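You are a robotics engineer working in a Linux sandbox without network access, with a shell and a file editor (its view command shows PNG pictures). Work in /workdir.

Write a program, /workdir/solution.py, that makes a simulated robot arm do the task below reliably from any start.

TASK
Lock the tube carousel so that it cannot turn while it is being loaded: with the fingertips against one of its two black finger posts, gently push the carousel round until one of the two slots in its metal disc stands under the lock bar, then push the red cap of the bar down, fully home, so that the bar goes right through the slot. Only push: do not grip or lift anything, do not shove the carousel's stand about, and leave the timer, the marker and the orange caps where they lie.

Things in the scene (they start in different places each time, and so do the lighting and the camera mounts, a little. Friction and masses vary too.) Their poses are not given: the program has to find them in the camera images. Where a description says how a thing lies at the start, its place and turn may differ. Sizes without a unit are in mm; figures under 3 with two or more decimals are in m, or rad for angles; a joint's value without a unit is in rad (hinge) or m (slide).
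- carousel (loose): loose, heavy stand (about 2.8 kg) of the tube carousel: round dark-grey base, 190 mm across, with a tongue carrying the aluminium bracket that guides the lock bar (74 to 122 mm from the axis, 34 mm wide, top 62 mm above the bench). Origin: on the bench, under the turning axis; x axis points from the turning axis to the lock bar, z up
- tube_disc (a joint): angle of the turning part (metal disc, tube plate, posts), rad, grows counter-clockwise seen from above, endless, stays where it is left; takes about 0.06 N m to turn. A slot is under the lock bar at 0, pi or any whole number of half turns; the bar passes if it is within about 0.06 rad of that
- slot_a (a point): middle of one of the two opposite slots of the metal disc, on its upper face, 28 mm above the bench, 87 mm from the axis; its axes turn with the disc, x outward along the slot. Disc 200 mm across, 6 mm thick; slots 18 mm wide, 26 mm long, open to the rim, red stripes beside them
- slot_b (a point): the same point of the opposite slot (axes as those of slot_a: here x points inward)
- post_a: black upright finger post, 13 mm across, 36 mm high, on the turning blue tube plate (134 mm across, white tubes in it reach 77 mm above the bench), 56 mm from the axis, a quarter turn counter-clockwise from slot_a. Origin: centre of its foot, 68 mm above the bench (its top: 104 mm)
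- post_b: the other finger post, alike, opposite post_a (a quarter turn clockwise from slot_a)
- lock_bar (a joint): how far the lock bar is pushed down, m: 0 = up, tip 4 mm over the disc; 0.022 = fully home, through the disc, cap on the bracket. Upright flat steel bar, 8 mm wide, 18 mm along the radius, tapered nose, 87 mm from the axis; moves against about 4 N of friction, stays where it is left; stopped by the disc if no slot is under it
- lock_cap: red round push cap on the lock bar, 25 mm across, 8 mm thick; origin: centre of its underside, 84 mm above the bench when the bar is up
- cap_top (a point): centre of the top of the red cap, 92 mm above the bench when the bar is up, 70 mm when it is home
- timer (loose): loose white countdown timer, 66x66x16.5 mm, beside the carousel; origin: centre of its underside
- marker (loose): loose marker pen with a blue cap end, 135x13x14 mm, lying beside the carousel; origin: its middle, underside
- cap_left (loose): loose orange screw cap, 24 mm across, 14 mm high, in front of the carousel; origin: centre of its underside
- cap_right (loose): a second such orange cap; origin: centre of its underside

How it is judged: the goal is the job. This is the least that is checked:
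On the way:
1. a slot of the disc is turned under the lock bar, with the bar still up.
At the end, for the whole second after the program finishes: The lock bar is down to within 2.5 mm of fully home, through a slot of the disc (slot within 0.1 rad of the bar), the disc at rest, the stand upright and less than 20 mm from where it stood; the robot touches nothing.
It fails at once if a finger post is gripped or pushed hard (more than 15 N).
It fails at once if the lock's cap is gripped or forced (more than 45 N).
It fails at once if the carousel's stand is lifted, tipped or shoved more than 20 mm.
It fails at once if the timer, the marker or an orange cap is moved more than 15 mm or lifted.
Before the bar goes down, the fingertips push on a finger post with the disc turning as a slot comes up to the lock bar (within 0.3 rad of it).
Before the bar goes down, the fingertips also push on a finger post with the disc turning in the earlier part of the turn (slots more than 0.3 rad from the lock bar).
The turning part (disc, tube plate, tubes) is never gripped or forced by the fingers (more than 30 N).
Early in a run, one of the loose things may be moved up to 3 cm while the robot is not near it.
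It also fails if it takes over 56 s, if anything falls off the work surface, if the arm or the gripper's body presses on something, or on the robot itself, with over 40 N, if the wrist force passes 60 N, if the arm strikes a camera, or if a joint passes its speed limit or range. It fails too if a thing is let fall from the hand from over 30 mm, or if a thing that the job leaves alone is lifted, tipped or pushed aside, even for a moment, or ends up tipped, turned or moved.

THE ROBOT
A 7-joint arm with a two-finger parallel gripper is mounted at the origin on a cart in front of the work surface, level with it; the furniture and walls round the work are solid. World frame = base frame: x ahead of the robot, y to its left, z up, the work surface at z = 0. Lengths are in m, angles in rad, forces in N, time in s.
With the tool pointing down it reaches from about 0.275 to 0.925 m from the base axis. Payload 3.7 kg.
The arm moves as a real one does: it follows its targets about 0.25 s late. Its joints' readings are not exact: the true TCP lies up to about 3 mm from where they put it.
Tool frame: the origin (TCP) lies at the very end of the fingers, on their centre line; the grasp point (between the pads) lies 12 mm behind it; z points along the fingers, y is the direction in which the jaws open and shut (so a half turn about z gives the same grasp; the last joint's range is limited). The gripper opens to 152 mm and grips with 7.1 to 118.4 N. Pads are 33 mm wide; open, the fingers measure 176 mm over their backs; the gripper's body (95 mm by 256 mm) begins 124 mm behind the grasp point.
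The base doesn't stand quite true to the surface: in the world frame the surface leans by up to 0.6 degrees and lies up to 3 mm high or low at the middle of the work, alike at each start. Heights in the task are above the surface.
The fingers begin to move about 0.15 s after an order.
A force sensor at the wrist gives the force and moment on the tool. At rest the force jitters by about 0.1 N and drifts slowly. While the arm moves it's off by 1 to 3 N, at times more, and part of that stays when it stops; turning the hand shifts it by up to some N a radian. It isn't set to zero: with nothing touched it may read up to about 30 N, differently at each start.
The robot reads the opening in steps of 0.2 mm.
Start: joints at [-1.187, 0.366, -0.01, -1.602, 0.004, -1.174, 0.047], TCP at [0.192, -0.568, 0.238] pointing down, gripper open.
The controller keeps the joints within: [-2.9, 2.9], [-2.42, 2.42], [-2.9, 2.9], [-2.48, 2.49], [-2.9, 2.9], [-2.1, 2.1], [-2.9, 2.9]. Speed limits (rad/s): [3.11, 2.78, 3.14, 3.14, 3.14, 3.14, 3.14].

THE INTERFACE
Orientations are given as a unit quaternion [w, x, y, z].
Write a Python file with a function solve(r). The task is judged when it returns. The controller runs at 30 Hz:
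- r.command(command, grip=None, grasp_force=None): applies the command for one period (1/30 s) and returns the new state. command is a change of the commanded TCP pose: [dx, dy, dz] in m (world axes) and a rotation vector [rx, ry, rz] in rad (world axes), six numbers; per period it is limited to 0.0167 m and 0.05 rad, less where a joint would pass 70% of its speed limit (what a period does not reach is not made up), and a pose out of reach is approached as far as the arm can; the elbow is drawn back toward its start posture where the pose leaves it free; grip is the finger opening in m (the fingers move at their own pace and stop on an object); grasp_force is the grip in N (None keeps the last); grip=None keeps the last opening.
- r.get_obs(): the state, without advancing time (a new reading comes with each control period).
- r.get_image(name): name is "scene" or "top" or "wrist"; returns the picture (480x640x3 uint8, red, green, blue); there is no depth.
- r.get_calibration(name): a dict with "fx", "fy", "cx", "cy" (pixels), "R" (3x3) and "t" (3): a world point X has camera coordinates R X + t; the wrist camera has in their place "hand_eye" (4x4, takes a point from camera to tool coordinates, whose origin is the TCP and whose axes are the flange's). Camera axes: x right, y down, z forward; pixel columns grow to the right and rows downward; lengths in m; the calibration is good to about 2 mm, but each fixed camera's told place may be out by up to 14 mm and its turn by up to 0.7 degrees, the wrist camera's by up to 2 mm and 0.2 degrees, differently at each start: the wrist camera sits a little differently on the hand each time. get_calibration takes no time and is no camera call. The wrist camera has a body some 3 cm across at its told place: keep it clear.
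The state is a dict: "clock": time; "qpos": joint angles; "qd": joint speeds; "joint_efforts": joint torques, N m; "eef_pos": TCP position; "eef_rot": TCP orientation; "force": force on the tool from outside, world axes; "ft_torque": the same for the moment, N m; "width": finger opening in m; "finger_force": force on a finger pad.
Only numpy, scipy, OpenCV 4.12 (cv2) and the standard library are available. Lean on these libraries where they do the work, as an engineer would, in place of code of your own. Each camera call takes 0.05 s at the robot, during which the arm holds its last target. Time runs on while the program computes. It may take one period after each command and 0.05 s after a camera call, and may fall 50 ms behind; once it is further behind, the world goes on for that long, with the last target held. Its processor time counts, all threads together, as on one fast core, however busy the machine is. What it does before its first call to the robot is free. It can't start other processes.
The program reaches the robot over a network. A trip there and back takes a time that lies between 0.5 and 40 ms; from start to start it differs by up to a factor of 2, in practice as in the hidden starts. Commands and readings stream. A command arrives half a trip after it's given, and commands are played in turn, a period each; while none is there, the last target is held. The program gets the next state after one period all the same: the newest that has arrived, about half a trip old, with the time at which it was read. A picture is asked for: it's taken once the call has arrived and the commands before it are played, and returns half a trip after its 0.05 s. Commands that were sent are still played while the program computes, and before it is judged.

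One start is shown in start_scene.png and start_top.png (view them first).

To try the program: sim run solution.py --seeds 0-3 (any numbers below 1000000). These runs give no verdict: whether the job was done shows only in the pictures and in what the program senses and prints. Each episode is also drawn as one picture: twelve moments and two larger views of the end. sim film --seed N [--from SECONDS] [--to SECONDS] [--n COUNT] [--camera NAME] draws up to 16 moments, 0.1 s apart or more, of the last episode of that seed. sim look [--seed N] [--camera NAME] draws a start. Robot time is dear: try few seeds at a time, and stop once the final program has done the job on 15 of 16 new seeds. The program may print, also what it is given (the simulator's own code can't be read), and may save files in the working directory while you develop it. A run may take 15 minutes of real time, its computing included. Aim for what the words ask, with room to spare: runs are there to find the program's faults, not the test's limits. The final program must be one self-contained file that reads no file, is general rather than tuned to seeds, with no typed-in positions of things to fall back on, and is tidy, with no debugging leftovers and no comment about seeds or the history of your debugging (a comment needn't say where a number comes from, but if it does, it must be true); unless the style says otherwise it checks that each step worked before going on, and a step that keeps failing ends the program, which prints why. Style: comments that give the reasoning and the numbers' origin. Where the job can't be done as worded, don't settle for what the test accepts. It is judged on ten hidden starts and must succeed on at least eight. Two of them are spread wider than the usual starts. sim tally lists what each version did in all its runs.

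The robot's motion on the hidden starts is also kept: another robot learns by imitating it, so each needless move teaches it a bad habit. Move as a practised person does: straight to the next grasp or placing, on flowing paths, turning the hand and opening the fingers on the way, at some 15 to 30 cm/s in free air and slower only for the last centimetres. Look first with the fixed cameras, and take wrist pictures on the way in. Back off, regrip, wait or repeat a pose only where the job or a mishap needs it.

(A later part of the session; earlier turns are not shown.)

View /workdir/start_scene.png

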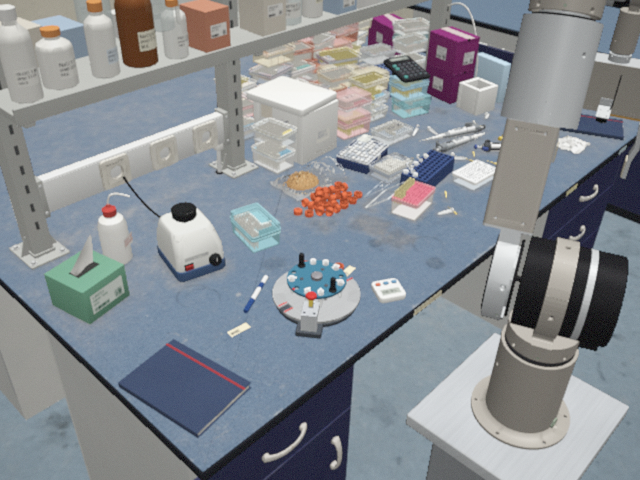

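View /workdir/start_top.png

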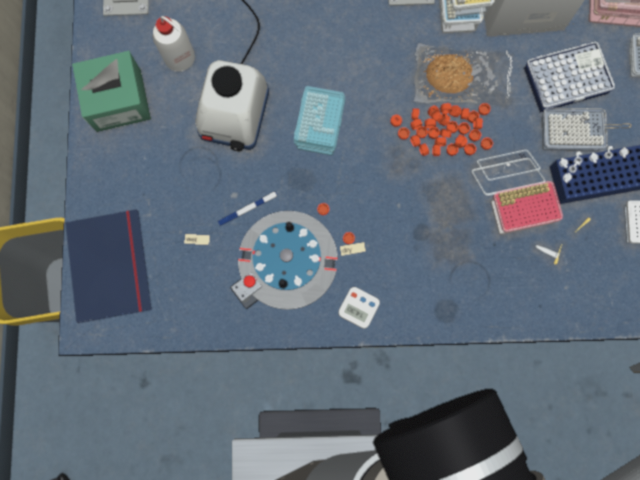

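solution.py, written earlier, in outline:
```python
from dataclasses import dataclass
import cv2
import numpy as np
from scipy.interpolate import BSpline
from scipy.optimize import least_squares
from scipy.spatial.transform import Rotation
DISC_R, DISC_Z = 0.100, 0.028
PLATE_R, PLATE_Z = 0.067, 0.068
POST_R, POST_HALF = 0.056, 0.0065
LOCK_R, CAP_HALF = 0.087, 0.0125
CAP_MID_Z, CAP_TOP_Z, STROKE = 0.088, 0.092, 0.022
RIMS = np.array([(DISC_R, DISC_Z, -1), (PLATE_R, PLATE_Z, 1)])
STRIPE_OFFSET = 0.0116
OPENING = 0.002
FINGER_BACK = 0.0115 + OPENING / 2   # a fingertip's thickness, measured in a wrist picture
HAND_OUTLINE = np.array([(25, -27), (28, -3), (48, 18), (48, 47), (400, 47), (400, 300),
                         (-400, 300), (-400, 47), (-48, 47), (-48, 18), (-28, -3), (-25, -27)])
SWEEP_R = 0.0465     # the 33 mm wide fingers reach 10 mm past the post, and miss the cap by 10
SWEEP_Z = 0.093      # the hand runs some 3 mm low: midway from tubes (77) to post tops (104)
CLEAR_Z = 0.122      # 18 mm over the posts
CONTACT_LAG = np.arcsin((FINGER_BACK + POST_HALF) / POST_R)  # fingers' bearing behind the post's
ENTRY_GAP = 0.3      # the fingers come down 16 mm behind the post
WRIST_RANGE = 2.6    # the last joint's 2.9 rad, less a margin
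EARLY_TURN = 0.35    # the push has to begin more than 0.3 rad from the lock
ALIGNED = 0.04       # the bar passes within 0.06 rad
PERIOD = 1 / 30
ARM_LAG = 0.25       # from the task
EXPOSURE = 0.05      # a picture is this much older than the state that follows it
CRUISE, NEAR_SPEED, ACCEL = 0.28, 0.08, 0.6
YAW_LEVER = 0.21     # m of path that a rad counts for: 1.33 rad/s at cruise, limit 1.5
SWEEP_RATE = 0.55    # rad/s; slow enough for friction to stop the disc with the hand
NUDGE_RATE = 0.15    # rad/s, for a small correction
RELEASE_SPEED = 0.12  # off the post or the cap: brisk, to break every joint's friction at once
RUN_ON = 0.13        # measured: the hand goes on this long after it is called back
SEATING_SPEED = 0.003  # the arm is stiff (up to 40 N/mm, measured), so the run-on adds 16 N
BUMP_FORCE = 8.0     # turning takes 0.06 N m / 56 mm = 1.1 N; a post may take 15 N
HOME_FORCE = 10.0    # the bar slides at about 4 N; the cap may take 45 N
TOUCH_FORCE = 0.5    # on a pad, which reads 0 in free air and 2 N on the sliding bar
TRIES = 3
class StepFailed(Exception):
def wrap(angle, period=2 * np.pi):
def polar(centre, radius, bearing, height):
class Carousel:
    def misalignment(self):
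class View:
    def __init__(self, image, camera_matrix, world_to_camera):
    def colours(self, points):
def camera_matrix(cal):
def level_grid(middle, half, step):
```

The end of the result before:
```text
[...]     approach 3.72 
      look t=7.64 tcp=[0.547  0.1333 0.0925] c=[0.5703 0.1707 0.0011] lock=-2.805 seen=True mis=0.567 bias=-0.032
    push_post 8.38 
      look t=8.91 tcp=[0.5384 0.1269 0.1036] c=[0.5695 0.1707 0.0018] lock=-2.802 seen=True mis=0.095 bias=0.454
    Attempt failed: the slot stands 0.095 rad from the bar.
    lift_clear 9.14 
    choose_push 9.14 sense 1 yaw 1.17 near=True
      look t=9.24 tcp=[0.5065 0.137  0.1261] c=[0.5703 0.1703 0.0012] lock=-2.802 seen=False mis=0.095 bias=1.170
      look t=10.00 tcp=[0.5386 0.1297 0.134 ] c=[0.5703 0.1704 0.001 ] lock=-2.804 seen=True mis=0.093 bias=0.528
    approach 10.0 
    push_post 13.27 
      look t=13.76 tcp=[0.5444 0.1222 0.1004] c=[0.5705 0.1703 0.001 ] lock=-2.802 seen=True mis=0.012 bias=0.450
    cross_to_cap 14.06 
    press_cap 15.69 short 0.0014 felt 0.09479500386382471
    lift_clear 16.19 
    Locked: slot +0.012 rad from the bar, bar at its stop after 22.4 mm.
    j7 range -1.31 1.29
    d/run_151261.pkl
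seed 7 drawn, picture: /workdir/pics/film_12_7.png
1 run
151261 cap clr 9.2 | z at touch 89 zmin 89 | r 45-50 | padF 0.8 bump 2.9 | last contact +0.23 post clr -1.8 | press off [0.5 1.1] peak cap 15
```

```bash
cd /workdir; python3 - <<'E'
import solution as S,pickle,numpy as np
np.set_printoptions(precision=1,suppress=True,linewidth=200)
for f in ('150954','151261'):
  L=pickle.load(open(f'd/run_{f}.pkl','rb')); c=L['c0']; lock=L['car']['lock']; t0=[t for n,t in L['marks'] if n=='approach'][0]
  for p,o in L['steps'][::3]:
    if t0<o['clock']<t0+3.5:
        d=o['eef_pos']-c; print(f"{o['clock']:.2f} r={1e3*np.hypot(*d[:2]):.1f} rc={1e3*np.hypot(*(p[:2]-c[:2])):.1f} z={1e3*d[2]:.1f} bearing-lock={S.wrap(np.arctan2(d[1],d[0])-lock):.2f} F={o['finger_force']:.1f}")
  print()
E
sim film --seed 1 --from 2.5 --to 10 --n 16 --camera wrist
```

```text
3.23 r=46.7 rc=44.8 z=134.5 bearing-lock=0.18 F=0.0
3.33 r=43.7 rc=45.9 z=127.6 bearing-lock=0.22 F=0.0
3.42 r=41.4 rc=47.1 z=121.6 bearing-lock=0.27 F=0.0
3.52 r=43.2 rc=48.0 z=113.8 bearing-lock=0.27 F=0.0
3.62 r=45.7 rc=48.5 z=106.7 bearing-lock=0.26 F=0.0
3.73 r=47.6 rc=48.5 z=101.8 bearing-lock=0.24 F=0.0
3.83 r=48.6 rc=48.2 z=99.0 bearing-lock=0.23 F=0.0
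3.92 r=48.6 rc=47.8 z=97.2 bearing-lock=0.18 F=0.0
4.03 r=48.8 rc=47.3 z=95.8 bearing-lock=0.12 F=0.0
4.12 r=49.6 rc=46.8 z=94.6 bearing-lock=0.06 F=0.0
4.22 r=50.8 rc=46.2 z=93.4 bearing-lock=-0.01 F=0.0
4.33 r=52.0 rc=45.2 z=92.3 bearing-lock=-0.06 F=0.8
4.42 r=52.9 rc=44.0 z=91.6 bearing-lock=-0.11 F=0.6
4.53 r=52.1 rc=42.8 z=91.4 bearing-lock=-0.16 F=0.5
4.62 r=50.7 rc=41.8 z=91.3 bearing-lock=-0.21 F=0.5
4.72 r=49.0 rc=41.0 z=91.2 bearing-lock=-0.25 F=0.5
4.83 r=47.4 rc=40.7 z=91.2 bearing-lock=-0.30 F=0.5
4.92 r=45.9 rc=40.6 z=91.2 bearing-lock=-0.35 F=0.5
5.03 r=44.8 rc=40.8 z=91.2 bearing-lock=-0.40 F=0.5
5.12 r=43.9 rc=41.2 z=91.1 bearing-lock=-0.45 F=0.5
5.22 r=43.4 rc=41.7 z=91.1 bearing-lock=-0.50 F=0.5
5.33 r=43.4 rc=42.3 z=91.2 bearing-lock=-0.55 F=0.6
5.42 r=43.4 rc=43.0 z=91.2 bearing-lock=-0.60 F=0.6
5.53 r=43.5 rc=43.6 z=91.2 bearing-lock=-0.65 F=0.7
5.69 r=43.8 rc=44.1 z=91.3 bearing-lock=-0.74 F=0.6
5.79 r=44.1 rc=44.7 z=91.3 bearing-lock=-0.78 F=0.7
5.89 r=44.3 rc=45.1 z=91.4 bearing-lock=-0.82 F=0.7
5.99 r=44.5 rc=45.6 z=91.4 bearing-lock=-0.87 F=0.7
6.09 r=44.7 rc=45.9 z=91.4 bearing-lock=-0.92 F=0.7
6.19 r=44.9 rc=46.3 z=91.4 bearing-lock=-0.98 F=0.7
6.29 r=45.0 rc=46.6 z=91.3 bearing-lock=-1.03 F=0.7
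6.39 r=45.1 rc=46.9 z=91.3 bearing-lock=-1.09 F=0.7
6.49 r=45.1 rc=47.2 z=91.3 bearing-lock=-1.14 F=0.7
6.59 r=45.1 rc=49.5 z=91.3 bearing-lock=-1.20 F=0.6

3.82 r=48.6 rc=48.0 z=135.9 bearing-lock=-1.00 F=0.0
3.92 r=48.2 rc=46.9 z=126.8 bearing-lock=-1.06 F=0.0
4.02 r=46.8 rc=46.4 z=120.2 bearing-lock=-1.12 F=0.0
4.12 r=44.5 rc=46.4 z=114.5 bearing-lock=-1.18 F=0.0
4.22 r=43.4 rc=46.9 z=108.3 bearing-lock=-1.16 F=0.0
4.32 r=43.9 rc=47.5 z=102.8 bearing-lock=-1.08 F=0.0
4.42 r=44.2 rc=48.0 z=99.6 bearing-lock=-1.03 F=0.0
4.52 r=45.2 rc=48.4 z=97.3 bearing-lock=-0.98 F=0.0
4.62 r=46.8 rc=48.6 z=95.2 bearing-lock=-0.93 F=0.0
4.72 r=48.5 rc=48.4 z=93.1 bearing-lock=-0.89 F=0.0
4.82 r=49.9 rc=47.9 z=91.3 bearing-lock=-0.84 F=0.0
4.92 r=50.2 rc=47.2 z=89.8 bearing-lock=-0.78 F=0.0
5.02 r=49.7 rc=46.5 z=89.0 bearing-lock=-0.73 F=0.5
5.12 r=48.9 rc=45.9 z=89.0 bearing-lock=-0.67 F=0.6
5.22 r=48.0 rc=45.5 z=88.9 bearing-lock=-0.61 F=0.5
5.32 r=47.2 rc=45.2 z=89.0 bearing-lock=-0.55 F=0.5
5.42 r=46.6 rc=45.1 z=88.9 bearing-lock=-0.49 F=0.5
5.52 r=46.1 rc=45.1 z=88.9 bearing-lock=-0.43 F=0.5
5.62 r=45.8 rc=45.2 z=88.9 bearing-lock=-0.37 F=0.5
5.72 r=45.7 rc=45.4 z=88.9 bearing-lock=-0.30 F=0.5
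5.82 r=45.8 rc=45.5 z=88.9 bearing-lock=-0.24 F=0.5
5.92 r=45.8 rc=45.7 z=88.9 bearing-lock=-0.18 F=0.6
6.02 r=45.8 rc=45.8 z=88.9 bearing-lock=-0.12 F=0.6
6.12 r=45.9 rc=45.9 z=88.9 bearing-lock=-0.06 F=0.6
6.22 r=46.0 rc=46.1 z=88.9 bearing-lock=-0.01 F=0.5
6.32 r=46.1 rc=46.2 z=88.9 bearing-lock=0.04 F=0.6
6.42 r=46.3 rc=46.2 z=88.9 bearing-lock=0.09 F=0.7
6.52 r=46.6 rc=46.3 z=88.9 bearing-lock=0.14 F=0.7
6.62 r=47.1 rc=46.2 z=88.9 bearing-lock=0.19 F=0.7
6.72 r=47.7 rc=46.0 z=88.9 bearing-lock=0.24 F=0.7
6.82 r=48.4 rc=45.8 z=88.9 bearing-lock=0.28 F=0.7
6.92 r=49.1 rc=45.3 z=88.9 bearing-lock=0.32 F=0.7
7.02 r=49.5 rc=44.8 z=89.1 bearing-lock=0.36 F=0.6
7.12 r=48.2 rc=44.2 z=90.2 bearing-lock=0.42 F=0.6

picture: /workdir/pics/part_0_1.png
```

View /workdir/pics/part_0_1.png

```bash
cd /workdir; cat solution.py
```

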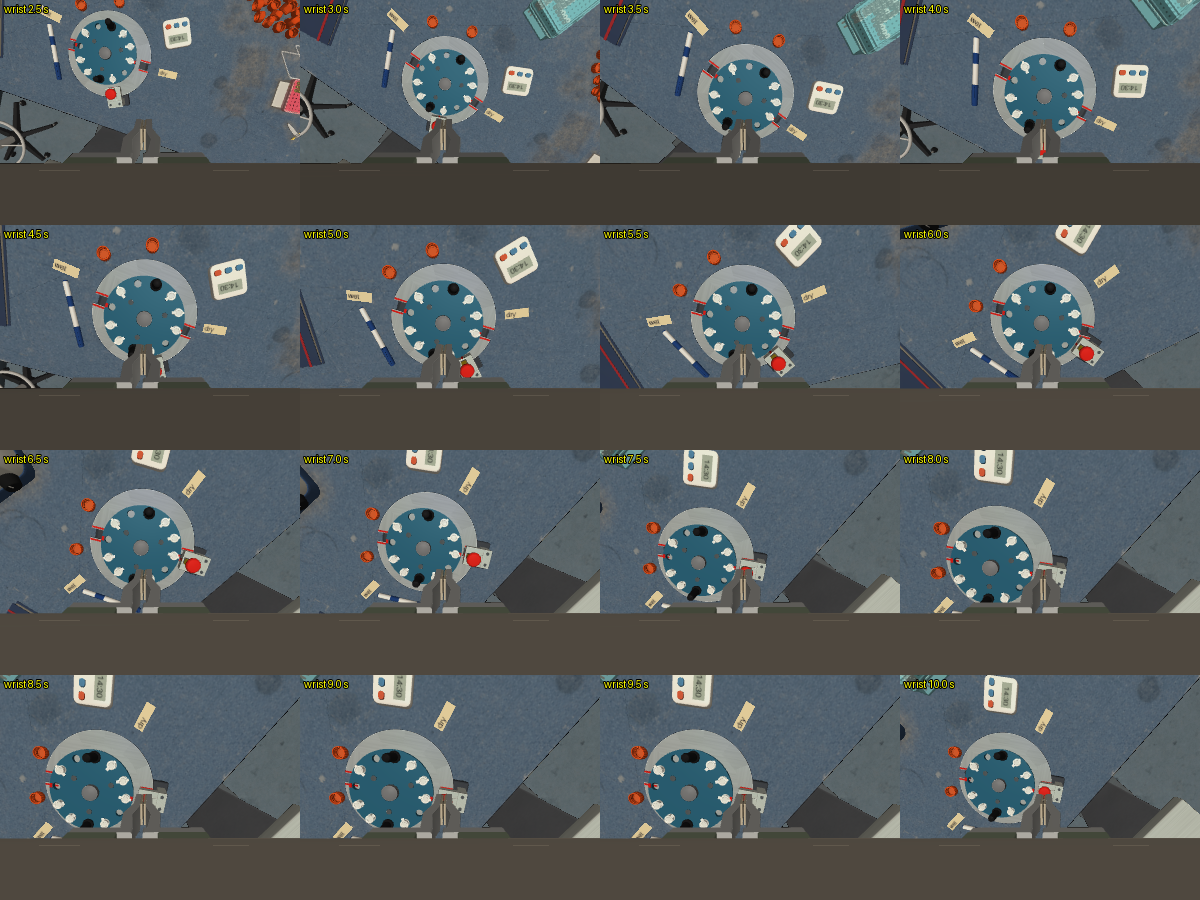

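```text
"""Lock the tube carousel: turn a slot under the lock bar, then press the bar home.

The top camera finds the carousel roughly and wrist pictures refine that on the
way in. The shut fingers come down behind a post and sweep round the axis with
it, the hand turning with the disc so that nothing slides. The wrist camera
stays on the axis side of the fingers, where it sees slots and cap in one
picture, so the angle still to go does not depend on where the arm thinks it is.

Units are m, rad, N and s. A pose is [x, y, z, yaw], tool pointing down. A
bearing is an angle about the carousel's axis, from the world's x axis.
"""
from dataclasses import dataclass

import cv2
import numpy as np
from scipy.interpolate import BSpline
from scipy.optimize import least_squares
from scipy.spatial.transform import Rotation

# The carousel, from the task: radii from its axis, heights above the bench.
DISC_R, DISC_Z = 0.100, 0.028
PLATE_R, PLATE_Z = 0.067, 0.068
POST_R, POST_HALF = 0.056, 0.0065
LOCK_R, CAP_HALF = 0.087, 0.0125
CAP_MID_Z, CAP_TOP_Z, STROKE = 0.088, 0.092, 0.022
# Radius, height and sign of the red channel's step going outward: the metal
# disc has much more red than the blue plate inside it and the blue bench outside.
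RIMS = np.array([(DISC_R, DISC_Z, -1), (PLATE_R, PLATE_Z, 1)])
# Measured in a wrist picture: a red stripe's offset from its slot's middle.
STRIPE_OFFSET = 0.0116

# The hand. The fingers stay a hair apart, so that they never squeeze.
OPENING = 0.002
FINGER_BACK = 0.0115 + OPENING / 2   # a fingertip's thickness, measured in a wrist picture
# What the hand hides in a wrist picture, in pixels from the TCP's image:
# traced from a picture, with some 6 pixels added.
HAND_OUTLINE = np.array([(25, -27), (28, -3), (48, 18), (48, 47), (400, 47), (400, 300),
                         (-400, 300), (-400, 47), (-48, 47), (-48, 18), (-28, -3), (-25, -27)])

# The fingers' path. Friction in the joints leaves the hand up to 5 mm off its
# target and the wrist camera may be 3 mm out, so clearances are 10 mm or more.
SWEEP_R = 0.0465     # the 33 mm wide fingers reach 10 mm past the post, and miss the cap by 10
SWEEP_Z = 0.093      # the hand runs some 3 mm low: midway from tubes (77) to post tops (104)
CLEAR_Z = 0.122      # 18 mm over the posts
CONTACT_LAG = np.arcsin((FINGER_BACK + POST_HALF) / POST_R)  # fingers' bearing behind the post's
ENTRY_GAP = 0.3      # the fingers come down 16 mm behind the post
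WRIST_RANGE = 2.6    # the last joint's 2.9 rad, less a margin
EARLY_TURN = 0.35    # the push has to begin more than 0.3 rad from the lock
ALIGNED = 0.04       # the bar passes within 0.06 rad

# Timing and speeds.
PERIOD = 1 / 30
ARM_LAG = 0.25       # from the task
EXPOSURE = 0.05      # a picture is this much older than the state that follows it
CRUISE, NEAR_SPEED, ACCEL = 0.28, 0.08, 0.6
YAW_LEVER = 0.21     # m of path that a rad counts for: 1.33 rad/s at cruise, limit 1.5
SWEEP_RATE = 0.55    # rad/s; slow enough for friction to stop the disc with the hand
NUDGE_RATE = 0.15    # rad/s, for a small correction
RELEASE_SPEED = 0.12  # off the post or the cap: brisk, to break every joint's friction at once
RUN_ON = 0.13        # measured: the hand goes on this long after it is called back
SEATING_SPEED = 0.003  # the arm is stiff (up to 40 N/mm, measured), so the run-on adds 16 N

# Forces. Those at the wrist count from its recent level, and err by up to 3 N.
BUMP_FORCE = 8.0     # turning takes 0.06 N m / 56 mm = 1.1 N; a post may take 15 N
HOME_FORCE = 10.0    # the bar slides at about 4 N; the cap may take 45 N
TOUCH_FORCE = 0.5    # on a pad, which reads 0 in free air and 2 N on the sliding bar

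TRIES = 3


class StepFailed(Exception):
    """A step did not work; the message says why."""


def wrap(angle, period=2 * np.pi):
    return (angle + period / 2) % period - period / 2


def polar(centre, radius, bearing, height):
    """World points given in cylinder coordinates about the carousel's axis."""
    radius, bearing, height = np.broadcast_arrays(radius, bearing, height)
    return centre + np.stack([radius * np.cos(bearing), radius * np.sin(bearing), height], -1)


# ---------------------------------------------------------------- seeing

@dataclass
class Carousel:
    centre: np.ndarray   # on the bench, under the axis
    lock: float          # bearing of the lock bar
    slot: float          # bearing of either slot

    @property
    def misalignment(self):
        """The shortest counter-clockwise turn that puts a slot under the bar."""
        return wrap(self.lock - self.slot, np.pi)


class View:
    """A picture that is read at world points. What is hidden reads as NaN."""

    def __init__(self, image, camera_matrix, world_to_camera):
        self.image = image
        self.matrix = camera_matrix @ world_to_camera[:3]
        self.eye = np.linalg.inv(world_to_camera)[:3, 3]

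    def colours(self, points):
        pixels = points @ self.matrix[:, :3].T + self.matrix[:, 3]
        pixels = (pixels[..., :2] / pixels[..., 2:]).astype(np.float32)
        colours = cv2.remap(self.image, pixels.reshape(len(points), -1, 2), None,
                            cv2.INTER_LINEAR, borderValue=(np.nan,) * 3)
        return colours.reshape(points.shape)


def camera_matrix(cal):
    return np.array([[cal["fx"], 0, cal["cx"]], [0, cal["fy"], cal["cy"]], [0, 0, 1]])


def level_grid(middle, half, step):
    """A level square of world points."""
    ticks = np.arange(-round(half / step), round(half / step) + 1) * step
    x, y = np.meshgrid(ticks, ticks)
    return middle + np.stack([x, y, np.zeros_like(x)], -1)


def redness(rgb):
    """Red as a share of the brightness; the green-blue term keeps the orange caps out."""
    red, green, blue = np.moveaxis(rgb, -1, 0)
    return np.nan_to_num((red - green - 3 * abs(green - blue)) / (red + green + blue + 30))


def likely_centres(view, around, reach):
    """The three places where edges best match the two rims, hidden parts counting for nothing."""
    step = 0.003
    ground = level_grid(around, reach + DISC_R, step)
    offsets = level_grid(0, DISC_R + 3 * step, step)
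    distance = np.linalg.norm(offsets, axis=-1) + 1e-9
    score = 0
    for radius, height, sign in RIMS:
        red = view.colours(ground + [0, 0, height])[..., 0]
        slope_y, slope_x = np.nan_to_num(np.gradient(red))
        strength = np.hypot(slope_x, slope_y) + 10   # so that glaring clutter counts no more
        band = np.exp(-((distance - radius) / step) ** 2)
        for axis, slope in enumerate((slope_x, slope_y)):
            outward = band * offsets[..., axis] / distance / band.sum()
            score += sign * cv2.filter2D(slope / strength, -1, outward, borderType=cv2.BORDER_CONSTANT)
    for _ in range(3):
        column, row = cv2.minMaxLoc(score)[3]
        yield ground[row, column]
        cv2.circle(score, (column, row), 5, -1, -1)


def rim_points(view, centre, radius, height, sign, reach):
    """Where the red channel changes most, with the given sign, going outward across a rim."""
    bearings = np.linspace(0, 2 * np.pi, 90, endpoint=False)
    radii = radius + np.linspace(-reach, reach, 25)
    red = view.colours(polar(centre, radii, bearings[:, None], height))[..., 0]
    slope = sign * (red[:, 3:] - red[:, :-3])
    found = slope.max(1) > 12
    slope = slope[found]
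    near_peak = abs(np.arange(slope.shape[1]) - slope.argmax(1)[:, None]) <= 4
    weight = np.clip(slope - slope.max(1, keepdims=True) / 2, 0, None) * near_peak
    edge = weight @ (radii[3:] + radii[:-3]) / 2 / weight.sum(1)
    return polar(centre, edge, bearings[found], height)


def fit_centre(view, centre):
    """Fit the rims of disc and plate; their size gives the bench's height too."""
    for reach in (0.012, 0.005):
        points = [rim_points(view, centre, *rim, reach) for rim in RIMS]
        counts = [len(p) for p in points]
        if min(counts) < 25:
            return None
        radius, height, _ = np.repeat(RIMS, counts, axis=0).T
        rays = np.vstack(points) - view.eye
        rays /= rays[:, 2:]

        def off_rim(c):
            hits = view.eye + rays * (c[2] + height - view.eye[2])[:, None]
            return np.linalg.norm(hits[:, :2] - c[:2], axis=1) - radius

        fit = least_squares(off_rim, centre, loss="cauchy", f_scale=reach / 8, max_nfev=20)
        centre = fit.x
    # Of 180 possible points, a half-hidden carousel still gives about 90.
    on_rims = np.sum(abs(fit.fun) < 0.0015)
    return centre if on_rims >= 70 and abs(centre[2]) < 0.04 else None


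def slot_bearing(view, centre):
    """Bearing of the slots, from the pair of red stripes beside each."""
    count = 1440   # steps of 0.004 rad
    bearings = np.linspace(0, 2 * np.pi, count, endpoint=False)
    radii = np.linspace(0.088, 0.097, 4)   # the outer ends, which the plate does not hide
    red = np.clip(redness(view.colours(polar(centre, radii, bearings[:, None], DISC_Z))), 0, None)

    def beside(offset):
        shifts = np.round(np.arcsin(offset / radii) / bearings[1]).astype(int)
        return np.mean([np.roll(row, -shift) for row, shift in zip(red.T, shifts)], axis=0)

    def stripe(middle):
        return np.mean([beside(middle + d) for d in np.linspace(-0.002, 0.002, 9)], axis=0)

    # Both stripes must show, with no red between them: the cap fails that test.
    pair = np.sqrt(stripe(STRIPE_OFFSET) * stripe(-STRIPE_OFFSET)) - stripe(0)
    score = np.clip(pair, 0, None).reshape(2, -1).sum(0)
    return bearings[score.argmax()] if score.max() > 0.03 else None


def lock_bearing(view, centre, known):
    """Bearing of the red cap, sought near the known one if any; None unless all of it shows."""
    bearings = np.arange(0, 2 * np.pi, 0.05) if known is None else known + np.arange(-0.4, 0.4, 0.05)
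    ring = polar(centre, LOCK_R, bearings, CAP_MID_Z)
    red = redness(view.colours(ring[:, None, None] + level_grid(0, 0.008, 0.004))).mean((1, 2))
    step = 0.001
    grid = level_grid(ring[red.argmax()], 0.025, step)
    colours = view.colours(grid)
    blob = (redness(colours) > max(red.max() / 2, 0.15)).astype(np.uint8)
    # Opening with a 13 mm disc removes stripes and index marks.
    brush = cv2.getStructuringElement(cv2.MORPH_ELLIPSE, (13, 13))
    blob = cv2.morphologyEx(blob, cv2.MORPH_OPEN, brush, borderValue=0)
    cut_off = np.isnan(colours[cv2.dilate(blob, None, iterations=2) > 0]).any()
    if cut_off or not 0.7 < blob.sum() * step ** 2 / (np.pi * CAP_HALF ** 2) < 1.5:
        return None
    x, y, _ = grid[blob > 0].mean(0) - centre
    return np.arctan2(y, x)


def find_carousel(view, around, reach, known_lock=None):
    for guess in likely_centres(view, around, reach):
        centre = fit_centre(view, guess)
        if centre is None:
            continue
        slot, seen = slot_bearing(view, centre), lock_bearing(view, centre, known_lock)
        lock = known_lock if seen is None else seen
        if slot is not None and lock is not None:
            return Carousel(centre, lock, slot)
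    return None


# ---------------------------------------------------------------- moving

def rotation_of(state):
    return Rotation.from_quat(state["eef_rot"], scalar_first=True)


def yaw_of(matrix):
    return np.arctan2(matrix[1, 0], matrix[0, 0])


class Arm:
    """Keeps the commanded pose, and the states that came back."""

    def __init__(self, robot):
        self.robot = robot
        self.states = [robot.get_obs()]
        self.rotation = rotation_of(self.states[0])
        self.pose = np.append(self.states[0]["eef_pos"], yaw_of(self.rotation.as_matrix()))
        self.velocity = np.zeros(4)

    @property
    def clock(self):
        return self.states[-1]["clock"]

    @property
    def position(self):
        return np.asarray(self.states[-1]["eef_pos"])

    def frame(self, age=0):
        """The measured tool frame, 4x4, so many states ago."""
        state = self.states[-1 - age]
        frame = np.eye(4)
        frame[:3, :3], frame[:3, 3] = rotation_of(state).as_matrix(), state["eef_pos"]
        return frame

    def force(self, periods):
        """The median force over the last so many periods."""
        return np.median([state["force"] for state in self.states[-periods:]], axis=0)

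    def step(self, pose):
        rotation = Rotation.from_euler("xz", [np.pi, pose[3]])
        change = np.append(pose[:3] - self.pose[:3], (rotation * self.rotation.inv()).as_rotvec())
        self.states.append(self.robot.command(change, grip=OPENING))
        self.velocity = (pose - self.pose) / PERIOD
        self.pose, self.rotation = pose, rotation

    def glide(self, corners, speed, end_speed=0.0):
        """Follow a spline that rounds the corners and ends at the last; yields each period.

        It sets off at the present velocity, so one glide flows into the next.
        """
        def length(change):
            return np.maximum(np.linalg.norm(change[..., :3], axis=-1),
                              YAW_LEVER * abs(change[..., 3]))

        now = length(self.velocity)
        lead = min(0.3, 0.6 * length(corners[0] - self.pose) / max(now, 1e-6))
        points = np.array([self.pose, self.pose + lead * self.velocity, *corners])
        degree = min(3, len(points) - 1)
        knots = np.pad(np.linspace(0, 1, len(points) - degree + 1), degree, mode="edge")
        path = BSpline(knots, points, degree)(np.linspace(0, 1, 150))
        along = np.r_[0, np.cumsum(length(np.diff(path, axis=0)) + 1e-9)]
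        # Slow enough for each bend, and braking in time for what lies ahead.
        bend = np.gradient(np.gradient(path[:, :3], along, axis=0), along, axis=0)
        limit = np.minimum(speed ** 2, ACCEL / (np.linalg.norm(bend, axis=1) + 1e-6))
        limit[-1] = end_speed ** 2
        limit = np.minimum.accumulate((limit + 2 * ACCEL * along)[::-1])[::-1] - 2 * ACCEL * along
        done, gain = 0.0, ACCEL * PERIOD
        while along[-1] - done > end_speed * PERIOD / 2:
            allowed = np.sqrt(max(np.interp(done + now * PERIOD / 2, along, limit), gain ** 2))
            now = np.clip(allowed, now - 2 * gain, now + gain)
            done += now * PERIOD
            self.step(np.array([np.interp(done, along, column) for column in path.T]))
            yield
        self.velocity *= end_speed / max(length(self.velocity), 1e-6)

    def move(self, corners, speed, end_speed=0.0):
        for _ in self.glide(corners, speed, end_speed):
            pass

    def wrist_picture(self):
        """A picture and the tool frame at its exposure, between the states either side."""
        then, before = self.clock, self.frame()
        image = self.robot.get_image("wrist")
        self.states.append(self.robot.get_obs())
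        frame = self.frame()
        back = min(EXPOSURE / max(self.clock - then, 1e-6), 1.5)
        turn = Rotation.from_matrix(before[:3, :3] @ frame[:3, :3].T) ** back
        frame[:3, :3] = turn.as_matrix() @ frame[:3, :3]
        frame[:3, 3] += back * (before[:3, 3] - frame[:3, 3])
        return image, frame


# ---------------------------------------------------------------- the job

def sweep_pose(centre, yaw, height, radius=SWEEP_R):
    """The pose on the fingers' circle at which a hand of this yaw faces the axis."""
    return np.append(polar(centre, radius, yaw + np.pi, height), yaw)


def at_height(pose, z):
    return np.array([pose[0], pose[1], z, pose[3]])


def pushed_post(centre, frame, sense):
    """Bearing of a post that rests against the leading finger's back."""
    bearing = yaw_of(frame) + np.pi
    ahead = sense * np.array([-np.sin(bearing), np.cos(bearing), 0])
    offset = (frame[:3, 3] - centre) @ ahead + FINGER_BACK + POST_HALF
    return bearing + sense * np.arcsin(np.clip(offset / POST_R, -1, 1))


class Job:
    def __init__(self, robot):
        self.robot = robot
        self.arm = Arm(robot)
        cal = robot.get_calibration("wrist")
        self.lens, self.hand_eye = camera_matrix(cal), np.asarray(cal["hand_eye"])
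        tcp = self.lens @ np.linalg.inv(self.hand_eye)[:3, 3]
        outline = np.round(HAND_OUTLINE + tcp[:2] / tcp[2]).astype(np.int32)
        self.wrist_mask = cv2.fillPoly(np.ones((480, 640, 3), np.float32), [outline], (np.nan,) * 3)
        self.carousel = None
        self.sense = 1         # of the push: 1 is counter-clockwise
        self.post_offset = None   # seen bearing of a pushed post less the reckoned one
        self.felt_top = None      # the height at which the fingers first touched the cap

    def survey(self):
        """Search the bench within the arm's reach with the top camera."""
        cal = self.robot.get_calibration("top")
        placement = np.eye(4)
        placement[:3, :3], placement[:3, 3] = cal["R"], cal["t"]
        for _ in range(TRIES):
            view = View(self.robot.get_image("top").astype(np.float32), camera_matrix(cal), placement)
            self.carousel = find_carousel(view, np.array([0.6, 0, 0]), 0.33)   # mid-reach
            if self.carousel:
                self.carousel.centre[2] = 0   # from so far away the height is a poor guess
                return
        raise StepFailed("the top camera does not show the carousel")

    def wrist_view(self, image, frame):
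        return View(image, self.lens, np.linalg.inv(frame @ self.hand_eye))

    def in_view(self):
        """Whether the wrist camera is near and has most of the disc in sight."""
        centre = self.carousel.centre
        rim = polar(centre, DISC_R, np.linspace(0, 2 * np.pi, 24, endpoint=False), DISC_Z)
        if np.linalg.norm(self.arm.position[:2] - centre[:2]) > 0.2:
            return False
        return np.isfinite(self.wrist_view(self.wrist_mask, self.arm.frame()).colours(rim)).mean() > 0.65

    def try_look(self, reach):
        """Update the carousel from a wrist picture; returns the tool frame at its exposure."""
        image, frame = self.arm.wrist_picture()
        found = find_carousel(self.wrist_view(image * self.wrist_mask, frame),
                              self.carousel.centre, reach, self.carousel.lock)
        if found is None:
            return None
        self.carousel = found
        return frame

    def look(self):
        """As try_look, at close quarters, where the picture has to work."""
        for _ in range(TRIES):
            frame = self.try_look(reach=0.02)
            if frame is not None:
                return frame
        raise StepFailed("the wrist camera does not show the carousel")

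    def entry_yaw(self, near):
        """Of the yaws that put the fingers just behind a post, the one nearest this."""
        yaw = self.carousel.slot + np.pi / 2 - self.sense * (CONTACT_LAG + ENTRY_GAP)
        return near + wrap(yaw - near, np.pi)

    def turn_needed(self):
        return (self.sense * self.carousel.misalignment) % np.pi

    def choose_push(self):
        """Pick the sense and the post: a short turn, little twist of the hand, wrist in range."""
        centre, yaw_now = self.carousel.centre, self.arm.pose[3]
        neutral = np.arctan2(centre[1], centre[0])   # the yaw with the last joint mid-range
        options = []
        for self.sense in (1, -1):
            turn = self.turn_needed()
            if turn < EARLY_TURN and self.post_offset is None:
                continue
            for yaw in self.entry_yaw(neutral) + np.array([-np.pi, 0, np.pi]):
                ends = np.array([yaw, yaw + self.sense * (turn + ENTRY_GAP)])
                excess = max(abs(ends - neutral).max() - WRIST_RANGE, 0)
                options.append((3 * turn + abs(yaw - yaw_now) + 50 * excess, self.sense, yaw))
        _, self.sense, yaw = min(options)
        return yaw

    def route_to_entry(self, yaw):
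        """Corners of a path that stays high and comes down over the entry point."""
        over = sweep_pose(self.carousel.centre, yaw, CLEAR_Z)
        return [at_height(over, max(self.arm.pose[2] - 0.01, over[2] + 0.008)), over]

    def approach(self):
        """Come in over the gap behind a post, taking wrist pictures on the way."""
        yaw = self.choose_push()
        for _ in self.arm.glide(self.route_to_entry(yaw), CRUISE):
            if self.in_view():
                break
        for _ in range(TRIES + 1):
            # The top camera may be 30 mm out, and the stand may have been moved 30 mm.
            seen = self.try_look(reach=0.07) is not None
            yaw = self.entry_yaw(yaw)
            off = abs(self.arm.pose - sweep_pose(self.carousel.centre, yaw, CLEAR_Z))
            if seen and (off < [0.005, 0.005, 0.008, 0.1]).all():
                return yaw
            self.arm.move(self.route_to_entry(yaw), CRUISE, NEAR_SPEED)
        raise StepFailed("the wrist pictures give no steady fix on the carousel")

    def check_for_bump(self):
        force = np.linalg.norm(self.arm.force(2) - self.arm.force(30))
        if force > BUMP_FORCE:
            raise StepFailed(f"the fingers met {force:.0f} N at the carousel")

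    def left_to_turn(self, frame, turn):
        """What is left of the turn, reckoned from a tool frame and the latest picture."""
        post = pushed_post(self.carousel.centre, frame, self.sense) + (self.post_offset or 0)
        left = self.sense * (self.carousel.lock + np.pi / 2 - post)
        return turn + wrap(left - turn, np.pi)

    def measure_post_offset(self):
        """With the post on the fingers, a picture shows the wrist camera's error sideways."""
        frame = self.look()
        reckoned = pushed_post(self.carousel.centre, frame, self.sense)
        offset = wrap(self.carousel.slot + np.pi / 2 - reckoned, np.pi)
        if abs(offset) > 0.1:   # 5.6 mm, more than the calibration can explain
            raise StepFailed("the disc does not turn with the fingers")
        self.post_offset = offset

    def push_post(self, yaw):
        """Come down behind the post and sweep round with it until a slot is about to arrive.

        The rate is steady to the end: in slowing down, some joints stick while
        the elbow drifts on, and the hand wanders by millimetres. The end is
        timed from the measured pose and speed, as the hand lags its target.
        """
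        arm, centre, sense = self.arm, self.carousel.centre, self.sense
        for _ in arm.glide([sweep_pose(centre, yaw, SWEEP_Z + 0.012)], NEAR_SPEED, NEAR_SPEED):
            self.check_for_bump()
        left = turn = self.turn_needed()
        full_rate = SWEEP_RATE if turn > EARLY_TURN else NUDGE_RATE
        # Once the post is surely on the fingers, and early enough for the rate to steady again.
        look_at = min(0.55, turn - 0.12) if turn > EARLY_TURN else -np.inf
        rate, height, radius = 0, arm.pose[2] - centre[2], SWEEP_R
        while sense * (arm.pose[3] - yaw) < ENTRY_GAP + turn + 0.3:
            left = self.left_to_turn(arm.frame(), left)
            if left < look_at:
                self.measure_post_offset()
                look_at = -np.inf
                continue
            span = max(arm.clock - arm.states[-4]["clock"], PERIOD)
            true_rate = max(self.left_to_turn(arm.frame(age=3), left) - left, 0) / span
            spare = left - true_rate * RUN_ON
            rate = min(rate + full_rate / 6, full_rate)
            height += (SWEEP_Z - height) / 6
            # Trim out the drift toward the cap or off the post, slowly enough for the arm's lag.
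            drift = np.linalg.norm((arm.position - centre)[:2]) - SWEEP_R
            radius = np.clip(radius - 2 * drift * PERIOD, SWEEP_R - 0.006, SWEEP_R + 0.006)
            advance = sense * np.clip(spare, 0, rate * PERIOD)
            arm.step(sweep_pose(centre, arm.pose[3] + advance, height, radius))
            self.check_for_bump()
            if spare < rate * PERIOD:
                return
        raise StepFailed("the hand does not get round with the post")

    def cross_to_cap(self):
        """Draw back off the post and arch over to the cap, checking the slot on the way."""
        arm, centre, lock = self.arm, self.carousel.centre, self.carousel.lock
        yaw = arm.pose[3]
        backward = self.sense * np.array([-np.sin(yaw), np.cos(yaw), 0, 0])
        post_in_the_way = backward[:2] @ [np.cos(lock), np.sin(lock)] < 0
        top = centre[2] + (CLEAR_Z + 0.015 if post_in_the_way else CAP_TOP_Z + 0.028)
        released = at_height(arm.pose + 0.028 * backward, arm.pose[2] + 0.004)
        over_cap = np.append(polar(centre, LOCK_R, lock, CAP_TOP_Z + 0.012), yaw)
        rise = [at_height(released, top)] if post_in_the_way else []
        arm.velocity = RELEASE_SPEED * backward
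        path = arm.glide([released, *rise, at_height((released + over_cap) / 2, top),
                          at_height(over_cap, top), over_cap], CRUISE, NEAR_SPEED)
        # The picture is taken once the fingers can no longer brush the post.
        pushed_from = arm.position
        for _ in path:
            if np.linalg.norm(arm.position - pushed_from) > 0.022:
                break
        self.look()
        if abs(self.carousel.misalignment) > ALIGNED:
            raise StepFailed(f"the slot stands {self.carousel.misalignment:.3f} rad from the bar")
        for _ in path:
            pass

    def press_cap(self):
        """Press until the bar meets a hard stop, a full stroke down; returns the travel."""
        arm = self.arm
        seen_top = self.carousel.centre[2] + CAP_TOP_Z
        free = arm.force(15)[2]
        while arm.force(1)[2] - free < HOME_FORCE:
            above_home = arm.pose[2] - ((self.felt_top or seen_top) - STROKE)
            if above_home < -0.012:
                raise StepFailed("the bar met no stop")
            before = arm.position[2]
            speed = np.clip(6 * (above_home - 0.001), SEATING_SPEED, NEAR_SPEED)
            arm.step(at_height(arm.pose, arm.pose[2] - speed * PERIOD))
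            # The first touch gives the cap's height to 1 mm, the camera only to 3.
            height = (before + arm.position[2]) / 2
            touching = arm.states[-1]["finger_force"] > TOUCH_FORCE
            if touching and self.felt_top is None and abs(height - seen_top) < 0.006:
                self.felt_top = height
        # The disc would stop the bar after 4 mm.
        travel = (self.felt_top or seen_top) - arm.position[2]
        if travel < STROKE - 0.0025:
            raise StepFailed(f"the bar stopped after {1000 * travel:.0f} mm")
        return travel

    def lift_clear(self):
        top = max(self.arm.pose[2] + 0.005, self.carousel.centre[2] + CLEAR_Z + 0.01)
        self.arm.velocity = np.array([0, 0, RELEASE_SPEED, 0])
        self.arm.move([at_height(self.arm.pose, top)], CRUISE)

    def lock(self):
        self.survey()
        for _ in range(TRIES):
            try:
                self.push_post(self.approach())
                self.cross_to_cap()
                return self.press_cap()
            except StepFailed as reason:
                print(f"Attempt failed: {reason}.")
            finally:
                self.lift_clear()
        raise StepFailed(f"{TRIES} attempts failed")


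def solve(r):
    try:
        job = Job(r)
        travel = job.lock()
        print(f"Locked: slot {job.carousel.misalignment:+.3f} rad from the bar, "
              f"bar at its stop after {1000 * travel:.1f} mm.")
    except StepFailed as reason:
        print(f"Stopped: {reason}.")
```

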